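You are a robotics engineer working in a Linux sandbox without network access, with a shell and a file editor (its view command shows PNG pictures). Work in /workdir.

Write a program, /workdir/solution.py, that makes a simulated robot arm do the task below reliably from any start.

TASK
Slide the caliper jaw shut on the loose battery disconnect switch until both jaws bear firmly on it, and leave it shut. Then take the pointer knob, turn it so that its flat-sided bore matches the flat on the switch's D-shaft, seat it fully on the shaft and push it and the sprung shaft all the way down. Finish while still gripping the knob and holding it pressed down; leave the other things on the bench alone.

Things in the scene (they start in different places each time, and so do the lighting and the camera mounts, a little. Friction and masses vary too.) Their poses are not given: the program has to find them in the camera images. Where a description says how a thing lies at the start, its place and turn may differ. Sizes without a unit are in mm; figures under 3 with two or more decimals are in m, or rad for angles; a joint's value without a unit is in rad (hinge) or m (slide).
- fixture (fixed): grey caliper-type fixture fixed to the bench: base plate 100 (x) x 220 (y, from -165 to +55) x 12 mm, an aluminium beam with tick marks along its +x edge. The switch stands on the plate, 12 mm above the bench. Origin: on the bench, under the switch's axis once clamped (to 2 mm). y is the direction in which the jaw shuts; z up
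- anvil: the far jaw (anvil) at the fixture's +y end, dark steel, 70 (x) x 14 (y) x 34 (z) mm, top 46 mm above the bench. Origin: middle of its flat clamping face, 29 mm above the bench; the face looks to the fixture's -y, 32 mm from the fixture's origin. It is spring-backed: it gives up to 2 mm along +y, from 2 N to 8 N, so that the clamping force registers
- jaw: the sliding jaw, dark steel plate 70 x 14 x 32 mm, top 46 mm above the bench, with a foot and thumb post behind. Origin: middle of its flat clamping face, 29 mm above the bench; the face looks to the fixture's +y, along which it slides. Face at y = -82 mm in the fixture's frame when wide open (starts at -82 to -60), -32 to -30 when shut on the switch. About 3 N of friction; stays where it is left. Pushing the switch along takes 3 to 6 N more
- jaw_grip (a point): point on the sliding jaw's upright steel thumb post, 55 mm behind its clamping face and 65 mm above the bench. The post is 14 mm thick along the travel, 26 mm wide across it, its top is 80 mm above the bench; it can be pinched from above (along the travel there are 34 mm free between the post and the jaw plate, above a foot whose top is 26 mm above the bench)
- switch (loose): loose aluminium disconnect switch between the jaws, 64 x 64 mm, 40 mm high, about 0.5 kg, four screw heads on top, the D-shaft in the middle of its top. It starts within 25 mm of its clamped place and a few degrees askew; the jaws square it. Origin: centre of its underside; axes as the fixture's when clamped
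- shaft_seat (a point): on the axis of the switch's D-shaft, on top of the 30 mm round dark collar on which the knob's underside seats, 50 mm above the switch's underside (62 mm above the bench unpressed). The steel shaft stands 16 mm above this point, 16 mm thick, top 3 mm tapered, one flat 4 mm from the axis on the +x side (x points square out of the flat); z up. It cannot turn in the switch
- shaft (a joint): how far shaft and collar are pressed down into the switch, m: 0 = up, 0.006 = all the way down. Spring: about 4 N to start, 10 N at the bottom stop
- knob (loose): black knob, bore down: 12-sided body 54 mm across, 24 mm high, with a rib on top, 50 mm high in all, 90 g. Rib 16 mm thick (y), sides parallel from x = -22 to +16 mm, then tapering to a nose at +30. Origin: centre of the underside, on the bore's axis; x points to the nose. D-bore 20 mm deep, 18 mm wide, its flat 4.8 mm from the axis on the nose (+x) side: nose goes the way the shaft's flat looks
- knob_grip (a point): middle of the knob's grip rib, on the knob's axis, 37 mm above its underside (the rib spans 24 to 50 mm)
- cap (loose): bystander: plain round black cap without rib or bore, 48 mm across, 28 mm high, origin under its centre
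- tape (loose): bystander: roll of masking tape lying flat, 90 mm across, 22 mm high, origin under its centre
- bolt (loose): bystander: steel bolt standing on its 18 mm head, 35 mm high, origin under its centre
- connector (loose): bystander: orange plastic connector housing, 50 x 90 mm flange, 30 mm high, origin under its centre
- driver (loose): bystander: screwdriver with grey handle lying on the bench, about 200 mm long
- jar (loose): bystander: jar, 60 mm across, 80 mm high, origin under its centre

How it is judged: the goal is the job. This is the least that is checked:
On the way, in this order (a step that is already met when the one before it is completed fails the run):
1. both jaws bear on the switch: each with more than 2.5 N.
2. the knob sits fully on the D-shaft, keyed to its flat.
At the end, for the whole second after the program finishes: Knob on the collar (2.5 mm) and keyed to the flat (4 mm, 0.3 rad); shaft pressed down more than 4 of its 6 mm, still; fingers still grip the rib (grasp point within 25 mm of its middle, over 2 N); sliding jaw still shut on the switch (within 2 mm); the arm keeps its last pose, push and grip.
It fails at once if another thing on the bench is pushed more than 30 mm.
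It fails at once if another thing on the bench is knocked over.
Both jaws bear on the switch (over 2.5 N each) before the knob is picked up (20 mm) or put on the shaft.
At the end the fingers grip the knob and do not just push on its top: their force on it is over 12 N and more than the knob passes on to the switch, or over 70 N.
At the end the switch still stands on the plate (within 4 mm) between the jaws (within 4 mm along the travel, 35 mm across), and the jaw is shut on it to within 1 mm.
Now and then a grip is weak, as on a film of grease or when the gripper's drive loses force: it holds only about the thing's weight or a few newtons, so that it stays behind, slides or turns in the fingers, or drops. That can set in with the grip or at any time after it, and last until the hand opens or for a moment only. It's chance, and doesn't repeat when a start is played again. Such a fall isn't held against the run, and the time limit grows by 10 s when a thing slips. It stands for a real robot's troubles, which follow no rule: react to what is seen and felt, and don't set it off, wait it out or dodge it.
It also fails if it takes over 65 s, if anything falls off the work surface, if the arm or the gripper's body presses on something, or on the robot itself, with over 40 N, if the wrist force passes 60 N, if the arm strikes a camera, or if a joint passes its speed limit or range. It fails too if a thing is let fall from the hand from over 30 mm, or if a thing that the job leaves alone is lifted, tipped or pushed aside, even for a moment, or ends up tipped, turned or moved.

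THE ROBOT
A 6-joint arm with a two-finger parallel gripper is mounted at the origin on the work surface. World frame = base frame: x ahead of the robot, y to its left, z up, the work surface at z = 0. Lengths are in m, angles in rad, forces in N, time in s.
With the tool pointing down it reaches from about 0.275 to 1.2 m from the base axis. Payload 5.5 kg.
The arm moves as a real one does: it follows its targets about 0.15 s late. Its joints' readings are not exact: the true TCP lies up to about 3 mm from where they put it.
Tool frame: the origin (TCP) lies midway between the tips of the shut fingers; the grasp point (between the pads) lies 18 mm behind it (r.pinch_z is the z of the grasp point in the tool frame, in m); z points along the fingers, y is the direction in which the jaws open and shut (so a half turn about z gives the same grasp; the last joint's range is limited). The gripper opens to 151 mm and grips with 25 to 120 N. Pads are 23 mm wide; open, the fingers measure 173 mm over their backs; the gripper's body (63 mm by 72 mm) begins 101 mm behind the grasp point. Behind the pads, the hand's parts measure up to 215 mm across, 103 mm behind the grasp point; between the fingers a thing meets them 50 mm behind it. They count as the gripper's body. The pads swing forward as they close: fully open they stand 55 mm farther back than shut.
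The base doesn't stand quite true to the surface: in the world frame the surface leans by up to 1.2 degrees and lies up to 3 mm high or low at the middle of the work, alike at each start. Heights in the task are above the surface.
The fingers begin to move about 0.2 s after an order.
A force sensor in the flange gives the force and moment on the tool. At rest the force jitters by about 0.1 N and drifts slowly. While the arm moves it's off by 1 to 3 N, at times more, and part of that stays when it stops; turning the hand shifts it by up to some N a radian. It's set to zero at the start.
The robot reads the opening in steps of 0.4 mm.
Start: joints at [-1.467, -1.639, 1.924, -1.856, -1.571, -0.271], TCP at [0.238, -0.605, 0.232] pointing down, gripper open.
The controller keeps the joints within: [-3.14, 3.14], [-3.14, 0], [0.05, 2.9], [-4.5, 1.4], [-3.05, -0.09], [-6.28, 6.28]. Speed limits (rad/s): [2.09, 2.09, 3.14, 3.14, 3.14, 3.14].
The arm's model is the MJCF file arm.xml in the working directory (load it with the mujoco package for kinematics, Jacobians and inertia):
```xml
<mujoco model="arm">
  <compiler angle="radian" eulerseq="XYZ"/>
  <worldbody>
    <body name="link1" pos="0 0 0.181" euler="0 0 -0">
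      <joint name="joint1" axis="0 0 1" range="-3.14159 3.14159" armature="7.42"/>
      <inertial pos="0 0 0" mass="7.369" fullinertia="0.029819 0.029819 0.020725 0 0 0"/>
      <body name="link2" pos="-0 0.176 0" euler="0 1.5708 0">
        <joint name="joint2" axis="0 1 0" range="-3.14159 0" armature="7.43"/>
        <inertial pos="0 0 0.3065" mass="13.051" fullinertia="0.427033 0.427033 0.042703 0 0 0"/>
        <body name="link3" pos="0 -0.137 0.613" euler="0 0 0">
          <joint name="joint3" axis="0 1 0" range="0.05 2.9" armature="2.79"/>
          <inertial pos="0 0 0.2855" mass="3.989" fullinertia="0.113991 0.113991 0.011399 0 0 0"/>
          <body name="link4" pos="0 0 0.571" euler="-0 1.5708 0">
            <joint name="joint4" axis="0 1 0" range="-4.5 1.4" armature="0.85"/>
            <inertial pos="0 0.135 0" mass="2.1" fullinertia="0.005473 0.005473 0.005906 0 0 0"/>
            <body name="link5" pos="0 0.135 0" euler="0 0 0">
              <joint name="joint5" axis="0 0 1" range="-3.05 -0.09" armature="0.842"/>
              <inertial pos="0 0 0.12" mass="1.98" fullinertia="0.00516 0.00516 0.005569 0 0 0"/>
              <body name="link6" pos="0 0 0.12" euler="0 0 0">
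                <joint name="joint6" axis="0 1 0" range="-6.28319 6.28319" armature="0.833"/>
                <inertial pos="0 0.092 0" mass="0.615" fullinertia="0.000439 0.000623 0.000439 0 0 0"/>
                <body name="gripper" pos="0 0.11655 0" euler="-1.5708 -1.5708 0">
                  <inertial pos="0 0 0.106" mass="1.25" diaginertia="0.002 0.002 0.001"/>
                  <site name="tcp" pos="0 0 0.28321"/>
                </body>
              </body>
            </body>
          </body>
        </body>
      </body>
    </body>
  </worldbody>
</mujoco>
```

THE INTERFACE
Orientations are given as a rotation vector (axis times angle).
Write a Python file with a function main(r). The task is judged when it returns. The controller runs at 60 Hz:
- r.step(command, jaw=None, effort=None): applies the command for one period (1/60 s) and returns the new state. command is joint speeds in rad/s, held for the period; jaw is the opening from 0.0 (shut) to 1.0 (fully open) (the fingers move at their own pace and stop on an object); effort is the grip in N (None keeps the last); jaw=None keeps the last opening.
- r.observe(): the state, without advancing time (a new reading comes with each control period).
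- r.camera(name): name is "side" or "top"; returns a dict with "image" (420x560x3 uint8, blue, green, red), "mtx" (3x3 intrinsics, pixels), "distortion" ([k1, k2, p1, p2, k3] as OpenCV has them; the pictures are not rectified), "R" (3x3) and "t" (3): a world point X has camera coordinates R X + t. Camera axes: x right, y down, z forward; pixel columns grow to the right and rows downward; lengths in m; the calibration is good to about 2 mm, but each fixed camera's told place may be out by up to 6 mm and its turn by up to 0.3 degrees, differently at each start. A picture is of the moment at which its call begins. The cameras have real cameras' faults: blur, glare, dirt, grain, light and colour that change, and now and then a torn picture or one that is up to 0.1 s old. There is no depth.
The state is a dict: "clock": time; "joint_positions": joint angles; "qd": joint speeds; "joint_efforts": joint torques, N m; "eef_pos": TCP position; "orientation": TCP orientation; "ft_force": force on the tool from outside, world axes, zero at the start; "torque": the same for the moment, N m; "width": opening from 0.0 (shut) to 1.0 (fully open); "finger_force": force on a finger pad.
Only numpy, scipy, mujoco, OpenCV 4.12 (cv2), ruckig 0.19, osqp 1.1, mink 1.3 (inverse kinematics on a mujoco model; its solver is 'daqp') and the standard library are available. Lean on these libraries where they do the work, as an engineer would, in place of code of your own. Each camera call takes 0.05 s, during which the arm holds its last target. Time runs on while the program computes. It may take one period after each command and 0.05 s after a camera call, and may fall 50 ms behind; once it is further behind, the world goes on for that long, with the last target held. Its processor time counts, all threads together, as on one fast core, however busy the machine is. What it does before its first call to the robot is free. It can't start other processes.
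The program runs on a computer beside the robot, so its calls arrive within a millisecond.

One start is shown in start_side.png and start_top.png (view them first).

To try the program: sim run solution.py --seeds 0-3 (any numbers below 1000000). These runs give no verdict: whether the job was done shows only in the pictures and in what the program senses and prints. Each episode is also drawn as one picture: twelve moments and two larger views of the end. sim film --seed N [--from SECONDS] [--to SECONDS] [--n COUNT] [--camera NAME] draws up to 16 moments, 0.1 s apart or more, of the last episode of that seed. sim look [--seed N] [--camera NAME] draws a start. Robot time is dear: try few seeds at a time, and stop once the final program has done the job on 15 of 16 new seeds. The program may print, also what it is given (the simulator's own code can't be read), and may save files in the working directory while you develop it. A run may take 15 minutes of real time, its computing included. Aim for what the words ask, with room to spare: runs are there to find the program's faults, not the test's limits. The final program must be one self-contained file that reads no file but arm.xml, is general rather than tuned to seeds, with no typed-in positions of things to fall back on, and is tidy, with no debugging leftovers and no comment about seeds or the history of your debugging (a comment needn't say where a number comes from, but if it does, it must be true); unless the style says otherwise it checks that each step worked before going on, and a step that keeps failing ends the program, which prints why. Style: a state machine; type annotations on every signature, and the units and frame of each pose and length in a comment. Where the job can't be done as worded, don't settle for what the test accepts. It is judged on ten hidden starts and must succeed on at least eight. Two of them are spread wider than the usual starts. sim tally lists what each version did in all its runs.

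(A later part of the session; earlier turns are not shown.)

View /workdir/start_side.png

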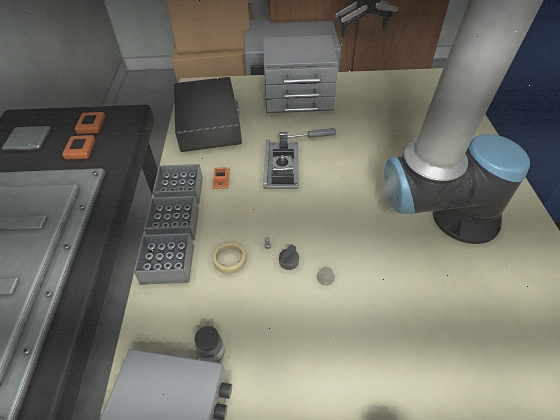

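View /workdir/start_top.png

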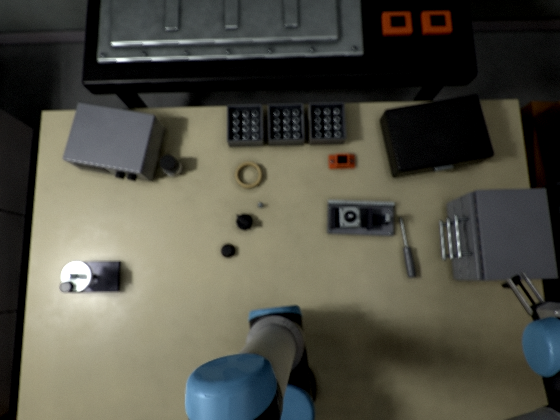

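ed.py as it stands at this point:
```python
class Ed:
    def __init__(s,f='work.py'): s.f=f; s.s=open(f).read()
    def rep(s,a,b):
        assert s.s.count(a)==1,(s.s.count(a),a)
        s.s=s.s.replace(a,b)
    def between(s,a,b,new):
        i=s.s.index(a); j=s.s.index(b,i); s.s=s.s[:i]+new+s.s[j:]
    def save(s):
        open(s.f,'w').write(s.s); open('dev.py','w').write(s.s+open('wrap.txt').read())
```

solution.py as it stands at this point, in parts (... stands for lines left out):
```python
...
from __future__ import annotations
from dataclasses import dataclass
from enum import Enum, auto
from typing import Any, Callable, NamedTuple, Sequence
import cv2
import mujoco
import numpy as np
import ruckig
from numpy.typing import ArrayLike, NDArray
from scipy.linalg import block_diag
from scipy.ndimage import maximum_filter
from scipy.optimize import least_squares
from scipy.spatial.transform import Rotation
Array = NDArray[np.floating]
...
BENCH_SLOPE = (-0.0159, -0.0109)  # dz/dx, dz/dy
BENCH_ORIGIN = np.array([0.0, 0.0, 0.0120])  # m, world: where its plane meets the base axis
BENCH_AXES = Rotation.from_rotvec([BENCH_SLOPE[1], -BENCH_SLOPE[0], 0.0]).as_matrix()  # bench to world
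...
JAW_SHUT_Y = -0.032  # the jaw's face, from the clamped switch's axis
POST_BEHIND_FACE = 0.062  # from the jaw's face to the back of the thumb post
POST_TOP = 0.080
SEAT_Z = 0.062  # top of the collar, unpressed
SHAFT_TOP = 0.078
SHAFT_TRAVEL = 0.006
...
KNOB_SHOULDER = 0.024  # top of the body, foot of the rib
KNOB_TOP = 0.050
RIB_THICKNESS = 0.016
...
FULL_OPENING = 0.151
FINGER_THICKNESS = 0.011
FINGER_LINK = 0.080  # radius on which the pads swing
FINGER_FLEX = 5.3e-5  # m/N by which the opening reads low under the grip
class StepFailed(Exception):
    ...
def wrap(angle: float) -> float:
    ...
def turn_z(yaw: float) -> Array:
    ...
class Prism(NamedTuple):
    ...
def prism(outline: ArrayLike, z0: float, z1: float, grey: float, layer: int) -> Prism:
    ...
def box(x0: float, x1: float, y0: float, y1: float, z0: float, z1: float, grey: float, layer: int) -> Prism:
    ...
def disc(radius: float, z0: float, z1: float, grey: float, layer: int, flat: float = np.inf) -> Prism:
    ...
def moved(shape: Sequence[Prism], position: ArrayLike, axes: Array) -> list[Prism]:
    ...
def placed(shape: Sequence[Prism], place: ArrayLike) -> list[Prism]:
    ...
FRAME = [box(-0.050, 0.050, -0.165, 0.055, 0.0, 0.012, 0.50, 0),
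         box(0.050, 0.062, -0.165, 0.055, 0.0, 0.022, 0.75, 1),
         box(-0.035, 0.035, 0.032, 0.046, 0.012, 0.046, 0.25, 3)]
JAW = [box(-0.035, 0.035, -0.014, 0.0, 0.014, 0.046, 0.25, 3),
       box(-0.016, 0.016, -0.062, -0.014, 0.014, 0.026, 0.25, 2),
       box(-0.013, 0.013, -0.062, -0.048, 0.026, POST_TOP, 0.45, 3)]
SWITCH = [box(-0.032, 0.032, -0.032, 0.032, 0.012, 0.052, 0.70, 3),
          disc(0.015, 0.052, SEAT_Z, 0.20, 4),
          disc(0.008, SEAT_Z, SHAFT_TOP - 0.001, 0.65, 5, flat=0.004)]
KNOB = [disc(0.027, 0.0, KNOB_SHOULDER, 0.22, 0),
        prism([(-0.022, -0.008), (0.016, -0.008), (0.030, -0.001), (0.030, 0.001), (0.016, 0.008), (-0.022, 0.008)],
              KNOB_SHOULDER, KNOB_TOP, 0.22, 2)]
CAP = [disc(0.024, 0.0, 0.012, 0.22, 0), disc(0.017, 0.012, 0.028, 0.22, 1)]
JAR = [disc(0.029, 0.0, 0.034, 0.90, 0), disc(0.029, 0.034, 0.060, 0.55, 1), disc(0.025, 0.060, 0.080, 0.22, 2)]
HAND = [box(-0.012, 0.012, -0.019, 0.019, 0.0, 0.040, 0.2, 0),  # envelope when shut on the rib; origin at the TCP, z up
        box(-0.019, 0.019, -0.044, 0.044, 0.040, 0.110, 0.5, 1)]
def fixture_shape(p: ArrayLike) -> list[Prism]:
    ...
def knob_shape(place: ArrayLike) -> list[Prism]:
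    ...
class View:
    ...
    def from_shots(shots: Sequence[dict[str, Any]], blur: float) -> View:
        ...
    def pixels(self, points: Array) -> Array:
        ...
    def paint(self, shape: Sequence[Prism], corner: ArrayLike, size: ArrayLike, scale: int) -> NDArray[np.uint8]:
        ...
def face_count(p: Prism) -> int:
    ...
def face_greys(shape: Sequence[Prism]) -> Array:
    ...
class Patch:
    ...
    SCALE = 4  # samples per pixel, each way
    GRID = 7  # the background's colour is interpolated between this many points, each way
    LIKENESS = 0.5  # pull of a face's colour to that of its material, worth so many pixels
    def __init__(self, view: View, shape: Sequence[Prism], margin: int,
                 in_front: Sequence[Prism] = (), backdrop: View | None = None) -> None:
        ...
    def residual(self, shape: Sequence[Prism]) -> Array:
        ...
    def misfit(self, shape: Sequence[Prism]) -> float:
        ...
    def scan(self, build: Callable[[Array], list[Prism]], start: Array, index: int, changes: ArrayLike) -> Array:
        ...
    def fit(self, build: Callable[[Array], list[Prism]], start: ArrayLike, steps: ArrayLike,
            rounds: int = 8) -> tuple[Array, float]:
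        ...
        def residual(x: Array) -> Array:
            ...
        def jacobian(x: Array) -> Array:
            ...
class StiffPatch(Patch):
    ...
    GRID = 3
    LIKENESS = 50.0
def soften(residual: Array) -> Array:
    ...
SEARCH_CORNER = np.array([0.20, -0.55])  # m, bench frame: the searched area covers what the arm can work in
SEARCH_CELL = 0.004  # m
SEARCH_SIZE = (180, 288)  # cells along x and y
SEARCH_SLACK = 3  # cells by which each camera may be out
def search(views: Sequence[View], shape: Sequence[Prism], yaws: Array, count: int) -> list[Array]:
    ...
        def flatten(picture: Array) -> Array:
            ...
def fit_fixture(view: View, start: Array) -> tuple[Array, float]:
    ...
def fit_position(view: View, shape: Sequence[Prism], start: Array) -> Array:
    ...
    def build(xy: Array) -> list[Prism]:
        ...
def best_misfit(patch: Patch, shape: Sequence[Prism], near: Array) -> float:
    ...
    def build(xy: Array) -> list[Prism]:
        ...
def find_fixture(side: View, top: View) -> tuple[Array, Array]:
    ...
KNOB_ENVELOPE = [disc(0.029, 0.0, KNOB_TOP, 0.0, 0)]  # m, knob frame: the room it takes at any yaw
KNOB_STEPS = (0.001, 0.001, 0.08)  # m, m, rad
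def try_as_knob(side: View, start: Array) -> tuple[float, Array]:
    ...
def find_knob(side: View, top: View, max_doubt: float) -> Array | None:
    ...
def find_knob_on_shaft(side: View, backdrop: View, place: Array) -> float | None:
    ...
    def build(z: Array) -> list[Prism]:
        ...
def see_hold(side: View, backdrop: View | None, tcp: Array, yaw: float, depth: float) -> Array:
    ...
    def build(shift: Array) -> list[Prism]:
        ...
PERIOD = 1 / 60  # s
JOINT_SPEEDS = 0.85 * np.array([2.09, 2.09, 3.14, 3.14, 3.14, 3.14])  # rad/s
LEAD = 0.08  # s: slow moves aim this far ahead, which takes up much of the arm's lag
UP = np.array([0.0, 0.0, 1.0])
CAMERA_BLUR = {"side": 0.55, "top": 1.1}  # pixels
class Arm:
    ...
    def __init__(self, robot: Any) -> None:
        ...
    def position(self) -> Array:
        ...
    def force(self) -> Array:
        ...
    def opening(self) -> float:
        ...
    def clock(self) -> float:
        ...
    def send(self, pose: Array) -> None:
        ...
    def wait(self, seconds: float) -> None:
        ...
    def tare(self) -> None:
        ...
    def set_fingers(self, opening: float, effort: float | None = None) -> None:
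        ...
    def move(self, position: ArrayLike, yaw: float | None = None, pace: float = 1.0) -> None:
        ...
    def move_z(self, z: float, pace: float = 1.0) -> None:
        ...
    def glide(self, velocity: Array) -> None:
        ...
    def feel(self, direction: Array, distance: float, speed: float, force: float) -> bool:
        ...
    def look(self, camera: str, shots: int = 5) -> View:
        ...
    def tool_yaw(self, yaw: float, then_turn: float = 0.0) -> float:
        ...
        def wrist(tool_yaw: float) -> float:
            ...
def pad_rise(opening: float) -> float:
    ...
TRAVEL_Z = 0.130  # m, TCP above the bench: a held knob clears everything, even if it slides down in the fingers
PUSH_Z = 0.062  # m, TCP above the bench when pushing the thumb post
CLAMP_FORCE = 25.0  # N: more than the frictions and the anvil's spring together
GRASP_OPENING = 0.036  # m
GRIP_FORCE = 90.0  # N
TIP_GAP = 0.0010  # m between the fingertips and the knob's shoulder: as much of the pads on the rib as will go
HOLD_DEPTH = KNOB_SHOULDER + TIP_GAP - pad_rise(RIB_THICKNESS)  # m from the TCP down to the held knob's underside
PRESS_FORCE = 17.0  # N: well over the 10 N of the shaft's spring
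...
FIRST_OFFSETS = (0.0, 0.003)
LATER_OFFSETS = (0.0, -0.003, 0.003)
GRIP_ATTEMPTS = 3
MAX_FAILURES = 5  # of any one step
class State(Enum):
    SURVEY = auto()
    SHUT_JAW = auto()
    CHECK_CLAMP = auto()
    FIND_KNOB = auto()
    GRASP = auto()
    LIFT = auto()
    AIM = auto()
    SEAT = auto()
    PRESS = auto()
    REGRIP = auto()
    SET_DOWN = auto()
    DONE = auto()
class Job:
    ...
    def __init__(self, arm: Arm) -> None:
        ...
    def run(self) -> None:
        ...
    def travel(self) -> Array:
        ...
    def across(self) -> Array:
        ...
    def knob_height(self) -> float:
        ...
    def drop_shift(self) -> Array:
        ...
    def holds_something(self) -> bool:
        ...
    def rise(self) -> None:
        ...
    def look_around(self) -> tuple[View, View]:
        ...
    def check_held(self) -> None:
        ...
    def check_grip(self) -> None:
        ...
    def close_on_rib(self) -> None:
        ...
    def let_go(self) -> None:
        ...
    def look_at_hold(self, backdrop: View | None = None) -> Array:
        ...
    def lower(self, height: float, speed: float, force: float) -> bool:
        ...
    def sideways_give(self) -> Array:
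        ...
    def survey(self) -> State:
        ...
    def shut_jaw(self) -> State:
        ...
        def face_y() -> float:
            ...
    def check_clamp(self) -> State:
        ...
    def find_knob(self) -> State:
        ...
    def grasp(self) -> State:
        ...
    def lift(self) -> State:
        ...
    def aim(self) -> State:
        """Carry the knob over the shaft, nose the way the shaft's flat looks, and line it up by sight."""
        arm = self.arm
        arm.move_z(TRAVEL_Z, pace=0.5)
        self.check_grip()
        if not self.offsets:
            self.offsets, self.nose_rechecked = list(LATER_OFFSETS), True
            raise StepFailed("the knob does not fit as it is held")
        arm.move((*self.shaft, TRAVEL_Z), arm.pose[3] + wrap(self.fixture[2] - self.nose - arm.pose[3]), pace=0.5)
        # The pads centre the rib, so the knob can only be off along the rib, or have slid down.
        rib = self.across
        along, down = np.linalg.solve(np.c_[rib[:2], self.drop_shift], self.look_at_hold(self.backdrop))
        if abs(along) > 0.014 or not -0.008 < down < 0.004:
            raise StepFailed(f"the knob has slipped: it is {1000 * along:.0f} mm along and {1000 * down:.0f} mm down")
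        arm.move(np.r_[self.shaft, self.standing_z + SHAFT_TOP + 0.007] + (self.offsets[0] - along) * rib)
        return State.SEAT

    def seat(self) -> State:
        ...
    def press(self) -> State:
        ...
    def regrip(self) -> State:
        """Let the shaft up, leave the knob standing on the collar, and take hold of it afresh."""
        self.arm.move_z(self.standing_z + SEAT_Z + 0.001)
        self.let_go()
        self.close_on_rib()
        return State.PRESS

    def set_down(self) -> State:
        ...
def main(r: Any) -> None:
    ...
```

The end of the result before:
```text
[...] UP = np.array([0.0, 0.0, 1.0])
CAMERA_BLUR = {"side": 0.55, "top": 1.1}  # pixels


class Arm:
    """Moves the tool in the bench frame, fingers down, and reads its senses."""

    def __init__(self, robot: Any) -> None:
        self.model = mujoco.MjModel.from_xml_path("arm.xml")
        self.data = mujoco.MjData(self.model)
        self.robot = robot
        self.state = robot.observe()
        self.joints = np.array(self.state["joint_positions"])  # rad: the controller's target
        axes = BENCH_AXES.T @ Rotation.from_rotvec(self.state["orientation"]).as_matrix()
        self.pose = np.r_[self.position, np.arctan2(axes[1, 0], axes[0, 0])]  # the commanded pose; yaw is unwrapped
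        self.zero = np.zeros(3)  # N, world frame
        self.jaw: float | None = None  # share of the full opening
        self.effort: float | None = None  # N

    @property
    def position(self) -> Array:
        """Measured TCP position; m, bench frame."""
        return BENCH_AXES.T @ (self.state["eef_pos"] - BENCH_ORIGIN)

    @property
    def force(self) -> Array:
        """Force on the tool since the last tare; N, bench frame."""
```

```bash
cd /workdir; python - <<'E'
from ed import *
e=Ed()
e.rep("self.standing_z + SEAT_Z + 0.001)","self.standing_z + SEAT_Z)")
e.rep("""        rib = self.across
        along, down = np.linalg.solve(np.c_[rib[:2], self.drop_shift]""","""        along, down = np.linalg.solve(np.c_[self.across[:2], self.drop_shift]""")
e.rep("(self.offsets[0] - along) * rib)","(self.offsets[0] - along) * self.across)")
e.save()
E
grep -v 'print(.DBG' work.py > solution.py; awk 'length>120{print FILENAME": "FNR}' solution.py; grep -n -i -e dbg -e seed solution.py; sim run solution.py --seeds 1000-1007
```

```text
seed 1000: ran (28.39 s, 1.56 s of it while the program computed)
  peaks (forces smoothed over 0.04 s; joint_speed as a share of its limit): {'wrist_N': 27.11, 'joint_speed': 0.57}
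  printed:
    27.1 s: done. The knob is at the bottom stop, pressed with 16 N and gripped with 95 N.
seed 1001: ran (27.76 s, 1.71 s of it while the program computed)
  peaks (forces smoothed over 0.04 s; joint_speed as a share of its limit): {'wrist_N': 35.77, 'joint_speed': 0.43}
  printed:
    26.5 s: done. The knob is at the bottom stop, pressed with 16 N and gripped with 94 N.
seed 1002: ran (28.15 s, 1.18 s of it while the program computed)
  peaks (forces smoothed over 0.04 s; joint_speed as a share of its limit): {'wrist_N': 34.6, 'joint_speed': 0.67}
  printed:
    26.9 s: done. The knob is at the bottom stop, pressed with 16 N and gripped with 95 N.
seed 1003: ran (28.42 s, 1.68 s of it while the program computed)
  peaks (forces smoothed over 0.04 s; joint_speed as a share of its limit): {'wrist_N': 30.02, 'joint_speed': 0.5}
  printed:
    27.1 s: done. The knob is at the bottom stop, pressed with 16 N and gripped with 95 N.
seed 1004: ran (30.86 s, 1.84 s of it while the program computed)
  peaks (forces smoothed over 0.04 s; joint_speed as a share of its limit): {'wrist_N': 29.81, 'joint_speed': 0.66}
  printed:
    19.2 s: gripping again: the grip is only 3 N
    29.6 s: done. The knob is at the bottom stop, pressed with 16 N and gripped with 95 N.
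seed 1005: ran (30.95 s, 1.45 s of it while the program computed)
  peaks (forces smoothed over 0.04 s; joint_speed as a share of its limit): {'wrist_N': 33.5, 'joint_speed': 0.53}
  printed:
    26.0 s: PRESS failed: 16 N hold the knob +4.6 mm from the bottom stop
    29.6 s: done. The knob is at the bottom stop, pressed with 16 N and gripped with 96 N.
seed 1006: ran (28.52 s, 1.28 s of it while the program computed)
  peaks (forces smoothed over 0.04 s; joint_speed as a share of its limit): {'wrist_N': 30.09, 'joint_speed': 0.61}
  printed:
    27.2 s: done. The knob is at the bottom stop, pressed with 16 N and gripped with 95 N.
seed 1007: ran (28.37 s, 1.38 s of it while the program computed)
  peaks (forces smoothed over 0.04 s; joint_speed as a share of its limit): {'wrist_N': 27.18, 'joint_speed': 0.7}
  printed:
    27.1 s: done. The knob is at the bottom stop, pressed with 16 N and gripped with 95 N.
seed 1000 drawn, picture: /workdir/pics/film_51_1000.png
seed 1001 drawn, picture: /workdir/pics/film_51_1001.png
seed 1002 drawn, picture: /workdir/pics/film_51_1002.png
seed 1003 drawn, picture: /workdir/pics/film_51_1003.png
seed 1004 drawn, picture: /workdir/pics/film_51_1004.png
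seed 1005 drawn, picture: /workdir/pics/film_51_1005.png
seed 1006 drawn, picture: /workdir/pics/film_51_1006.png
seed 1007 drawn, picture: /workdir/pics/film_51_1007.png
8 run
```

```bash
cd /workdir; sim run solution.py --seeds 1008-1015
```

View /workdir/pics/film_51_1005.png

```text
seed 1008: ran (28.08 s, 1.4 s of it while the program computed)
  peaks (forces smoothed over 0.04 s; joint_speed as a share of its limit): {'wrist_N': 35.11, 'joint_speed': 0.59}
  printed:
    26.8 s: done. The knob is at the bottom stop, pressed with 16 N and gripped with 95 N.
seed 1009: ran (27.19 s, 1.36 s of it while the program computed)
  peaks (forces smoothed over 0.04 s; joint_speed as a share of its limit): {'wrist_N': 29.91, 'joint_speed': 0.47}
  printed:
    25.9 s: done. The knob is at the bottom stop, pressed with 16 N and gripped with 94 N.
seed 1010: ran (27.43 s, 1.6 s of it while the program computed)
  peaks (forces smoothed over 0.04 s; joint_speed as a share of its limit): {'wrist_N': 34.62, 'joint_speed': 0.41}
  printed:
    26.1 s: done. The knob is at the bottom stop, pressed with 16 N and gripped with 95 N.
seed 1011: ran (26.57 s, 1.29 s of it while the program computed)
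  peaks (forces smoothed over 0.04 s; joint_speed as a share of its limit): {'wrist_N': 28.21, 'joint_speed': 0.45}
  printed:
    25.3 s: done. The knob is at the bottom stop, pressed with 17 N and gripped with 95 N.
seed 1012: ran (28.37 s, 1.13 s of it while the program computed)
  peaks (forces smoothed over 0.04 s; joint_speed as a share of its limit): {'wrist_N': 35.79, 'joint_speed': 0.66}
  printed:
    27.1 s: done. The knob is at the bottom stop, pressed with 16 N and gripped with 95 N.
seed 1013: ran (26.81 s, 1.66 s of it while the program computed)
  peaks (forces smoothed over 0.04 s; joint_speed as a share of its limit): {'wrist_N': 31.57, 'joint_speed': 0.62}
  printed:
    25.5 s: done. The knob is at the bottom stop, pressed with 16 N and gripped with 95 N.
seed 1014: ran (28.96 s, 1.29 s of it while the program computed)
  peaks (forces smoothed over 0.04 s; joint_speed as a share of its limit): {'wrist_N': 34.85, 'joint_speed': 0.49}
  printed:
    27.7 s: done. The knob is at the bottom stop, pressed with 16 N and gripped with 95 N.
seed 1015: ran (26.49 s, 1.19 s of it while the program computed)
  peaks (forces smoothed over 0.04 s; joint_speed as a share of its limit): {'wrist_N': 28.3, 'joint_speed': 0.61}
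  printed:
    25.2 s: done. The knob is at the bottom stop, pressed with 16 N and gripped with 95 N.
seed 1008 drawn, picture: /workdir/pics/film_59_1008.png
seed 1009 drawn, picture: /workdir/pics/film_59_1009.png
seed 1010 drawn, picture: /workdir/pics/film_59_1010.png
seed 1011 drawn, picture: /workdir/pics/film_59_1011.png
seed 1012 drawn, picture: /workdir/pics/film_59_1012.png
seed 1013 drawn, picture: /workdir/pics/film_59_1013.png
seed 1014 drawn, picture: /workdir/pics/film_59_1014.png
seed 1015 drawn, picture: /workdir/pics/film_59_1015.png
8 run
```

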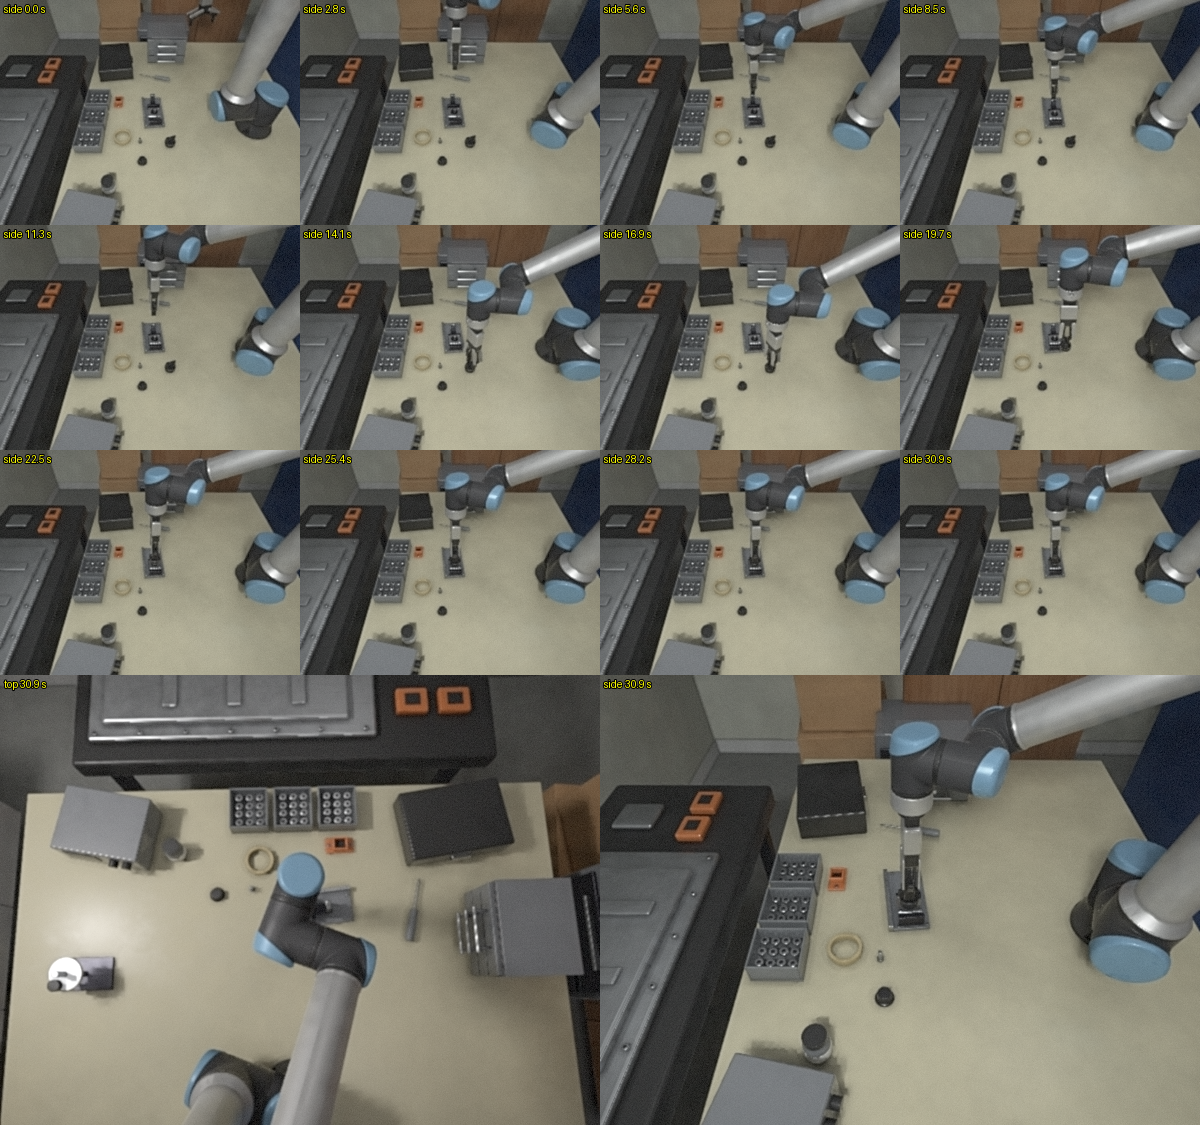

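```bash
cd /workdir; python - <<'E'
import cv2,glob,numpy as np
o=[]
for f in sorted(glob.glob('pics/film_5[19]_10*.png')):
    im=cv2.imread(f); a=im[60:210,80:200]; b=im[510:660,980:1100]
    o.append(cv2.resize(np.hstack([a,b]),None,fx=1.9,fy=1.9,interpolation=cv2.INTER_CUBIC))
cv2.imwrite('pics/o.png',np.vstack([np.hstack(o[i:i+4]) for i in range(0,16,4)]))
E
sim tally | tail -25; mkdir -p dev && mv data runs *.out *.npy *.pkl wrap.txt dev/ && for f in *.py; do [ $f != solution.py ] && mv $f dev/; done; rm -rf __pycache__; ls
```

View /workdir/pics/o.png

```text
versions 1-11: 27 runs
version 12, inj_c.py: 1 runs, on seeds 14; peak wrist force 37 N, highest fall 0 mm, largest shift of a thing to be left alone 0 mm
version 13, inj_d.py: 1 runs, on seeds 15; peak wrist force 26 N, highest fall 70 mm, largest shift of a thing to be left alone 0 mm
version 14, inj_e.py: 1 runs, on seeds 16; peak wrist force 27 N, highest fall 12 mm, largest shift of a thing to be left alone 0 mm
version 15, inj_p.py: 6 runs, on seeds 17-22; peak wrist force 36 N, highest fall 0 mm, largest shift of a thing to be left alone 0 mm
version 16, inj_e.py: 1 runs, on seeds 16; peak wrist force 27 N, highest fall 10 mm, largest shift of a thing to be left alone 0 mm
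version 17, inj_c.py: 1 runs, on seeds 23; peak wrist force 31 N, highest fall 0 mm, largest shift of a thing to be left alone 0 mm
version 18, inj_e.py: 1 runs, on seeds 24; peak wrist force 35 N, highest fall 13 mm, largest shift of a thing to be left alone 0 mm
version 19, inj_f.py: 1 runs, on seeds 25; peak wrist force 34 N, highest fall 0 mm, largest shift of a thing to be left alone 0 mm
version 20, inj_c.py: 1 runs, on seeds 26; peak wrist force 32 N, highest fall 0 mm, largest shift of a thing to be left alone 0 mm
version 21, inj_f.py: 1 runs, on seeds 27; peak wrist force 34 N, highest fall 0 mm, largest shift of a thing to be left alone 0 mm
version 22, inj_f.py: 1 runs, on seeds 27; peak wrist force 34 N, highest fall 0 mm, largest shift of a thing to be left alone 0 mm
version 23, solution.py as it stands: 16 runs, on seeds 1000-1015; peak wrist force 36 N, highest fall 0 mm, largest shift of a thing to be left alone 0 mm
arm.xml
dev
pics
solution.py
start_side.png
start_top.png
```

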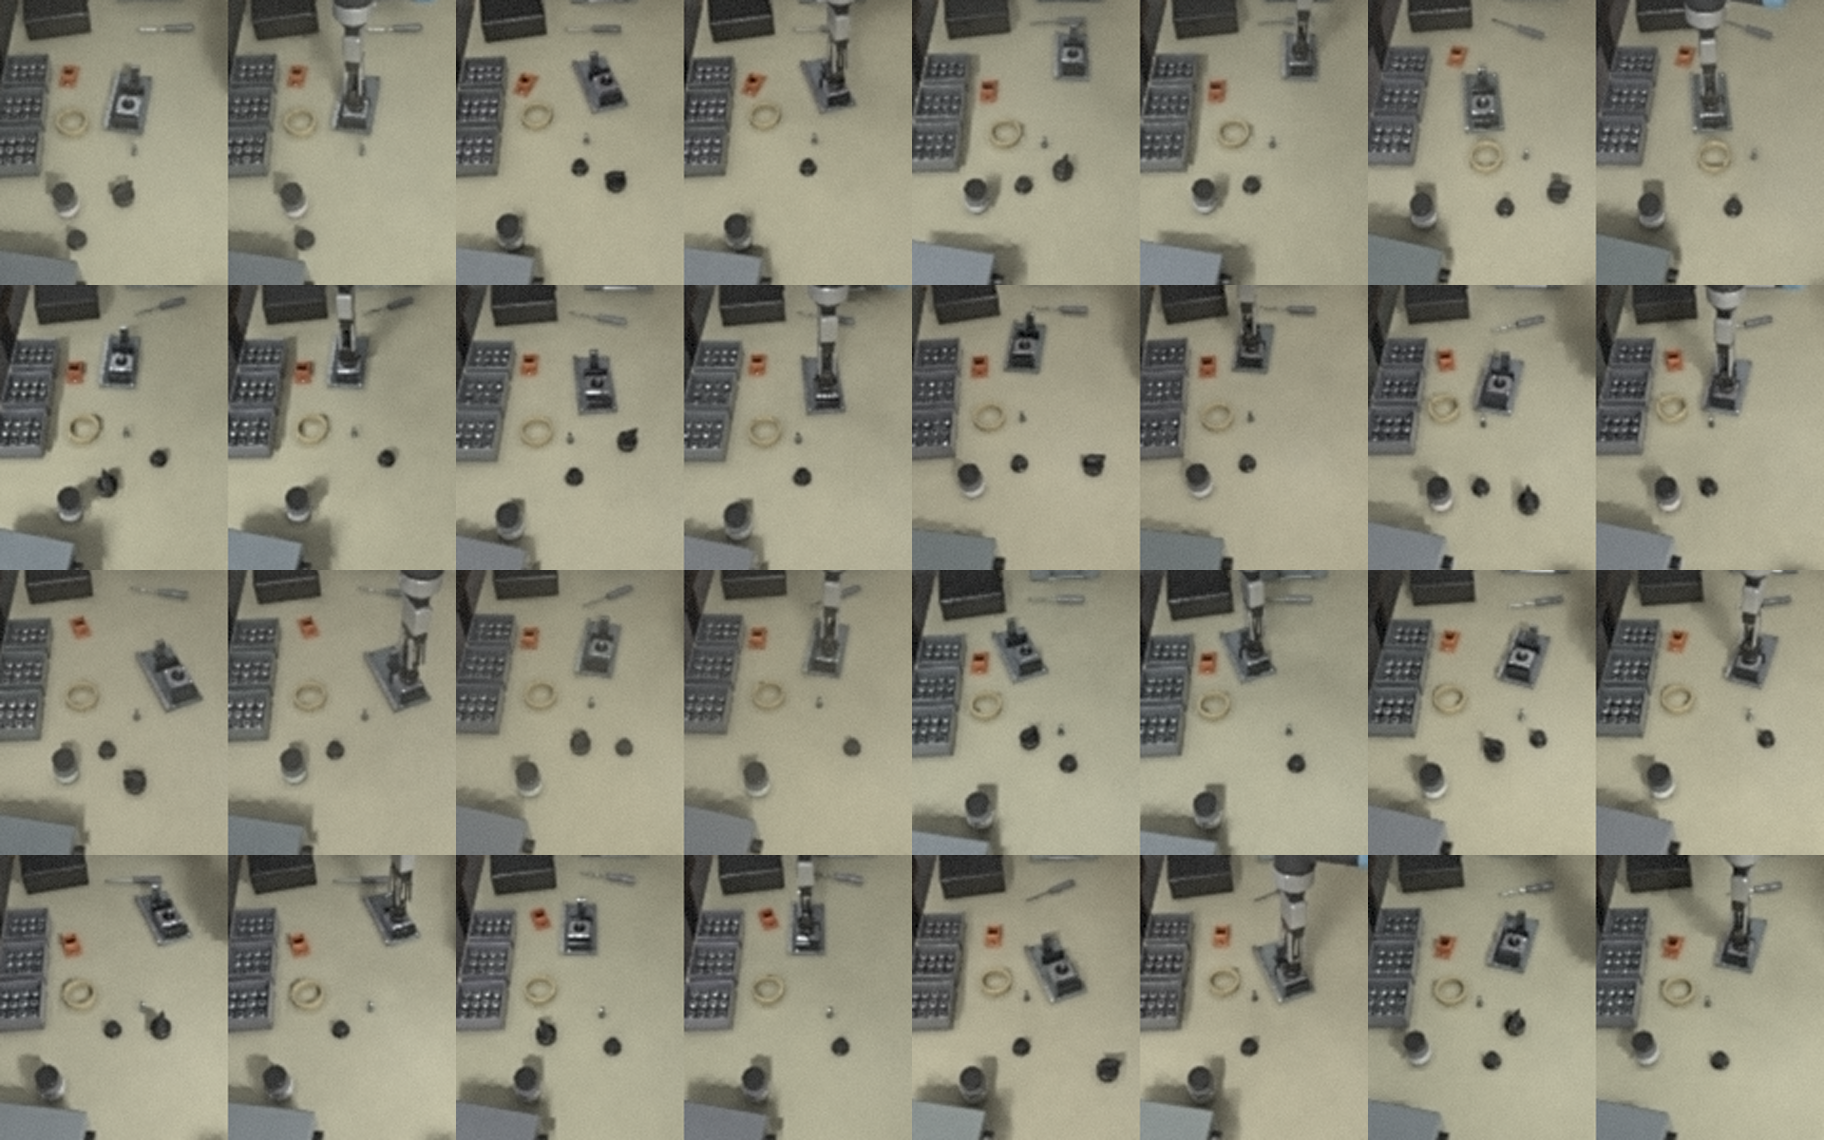

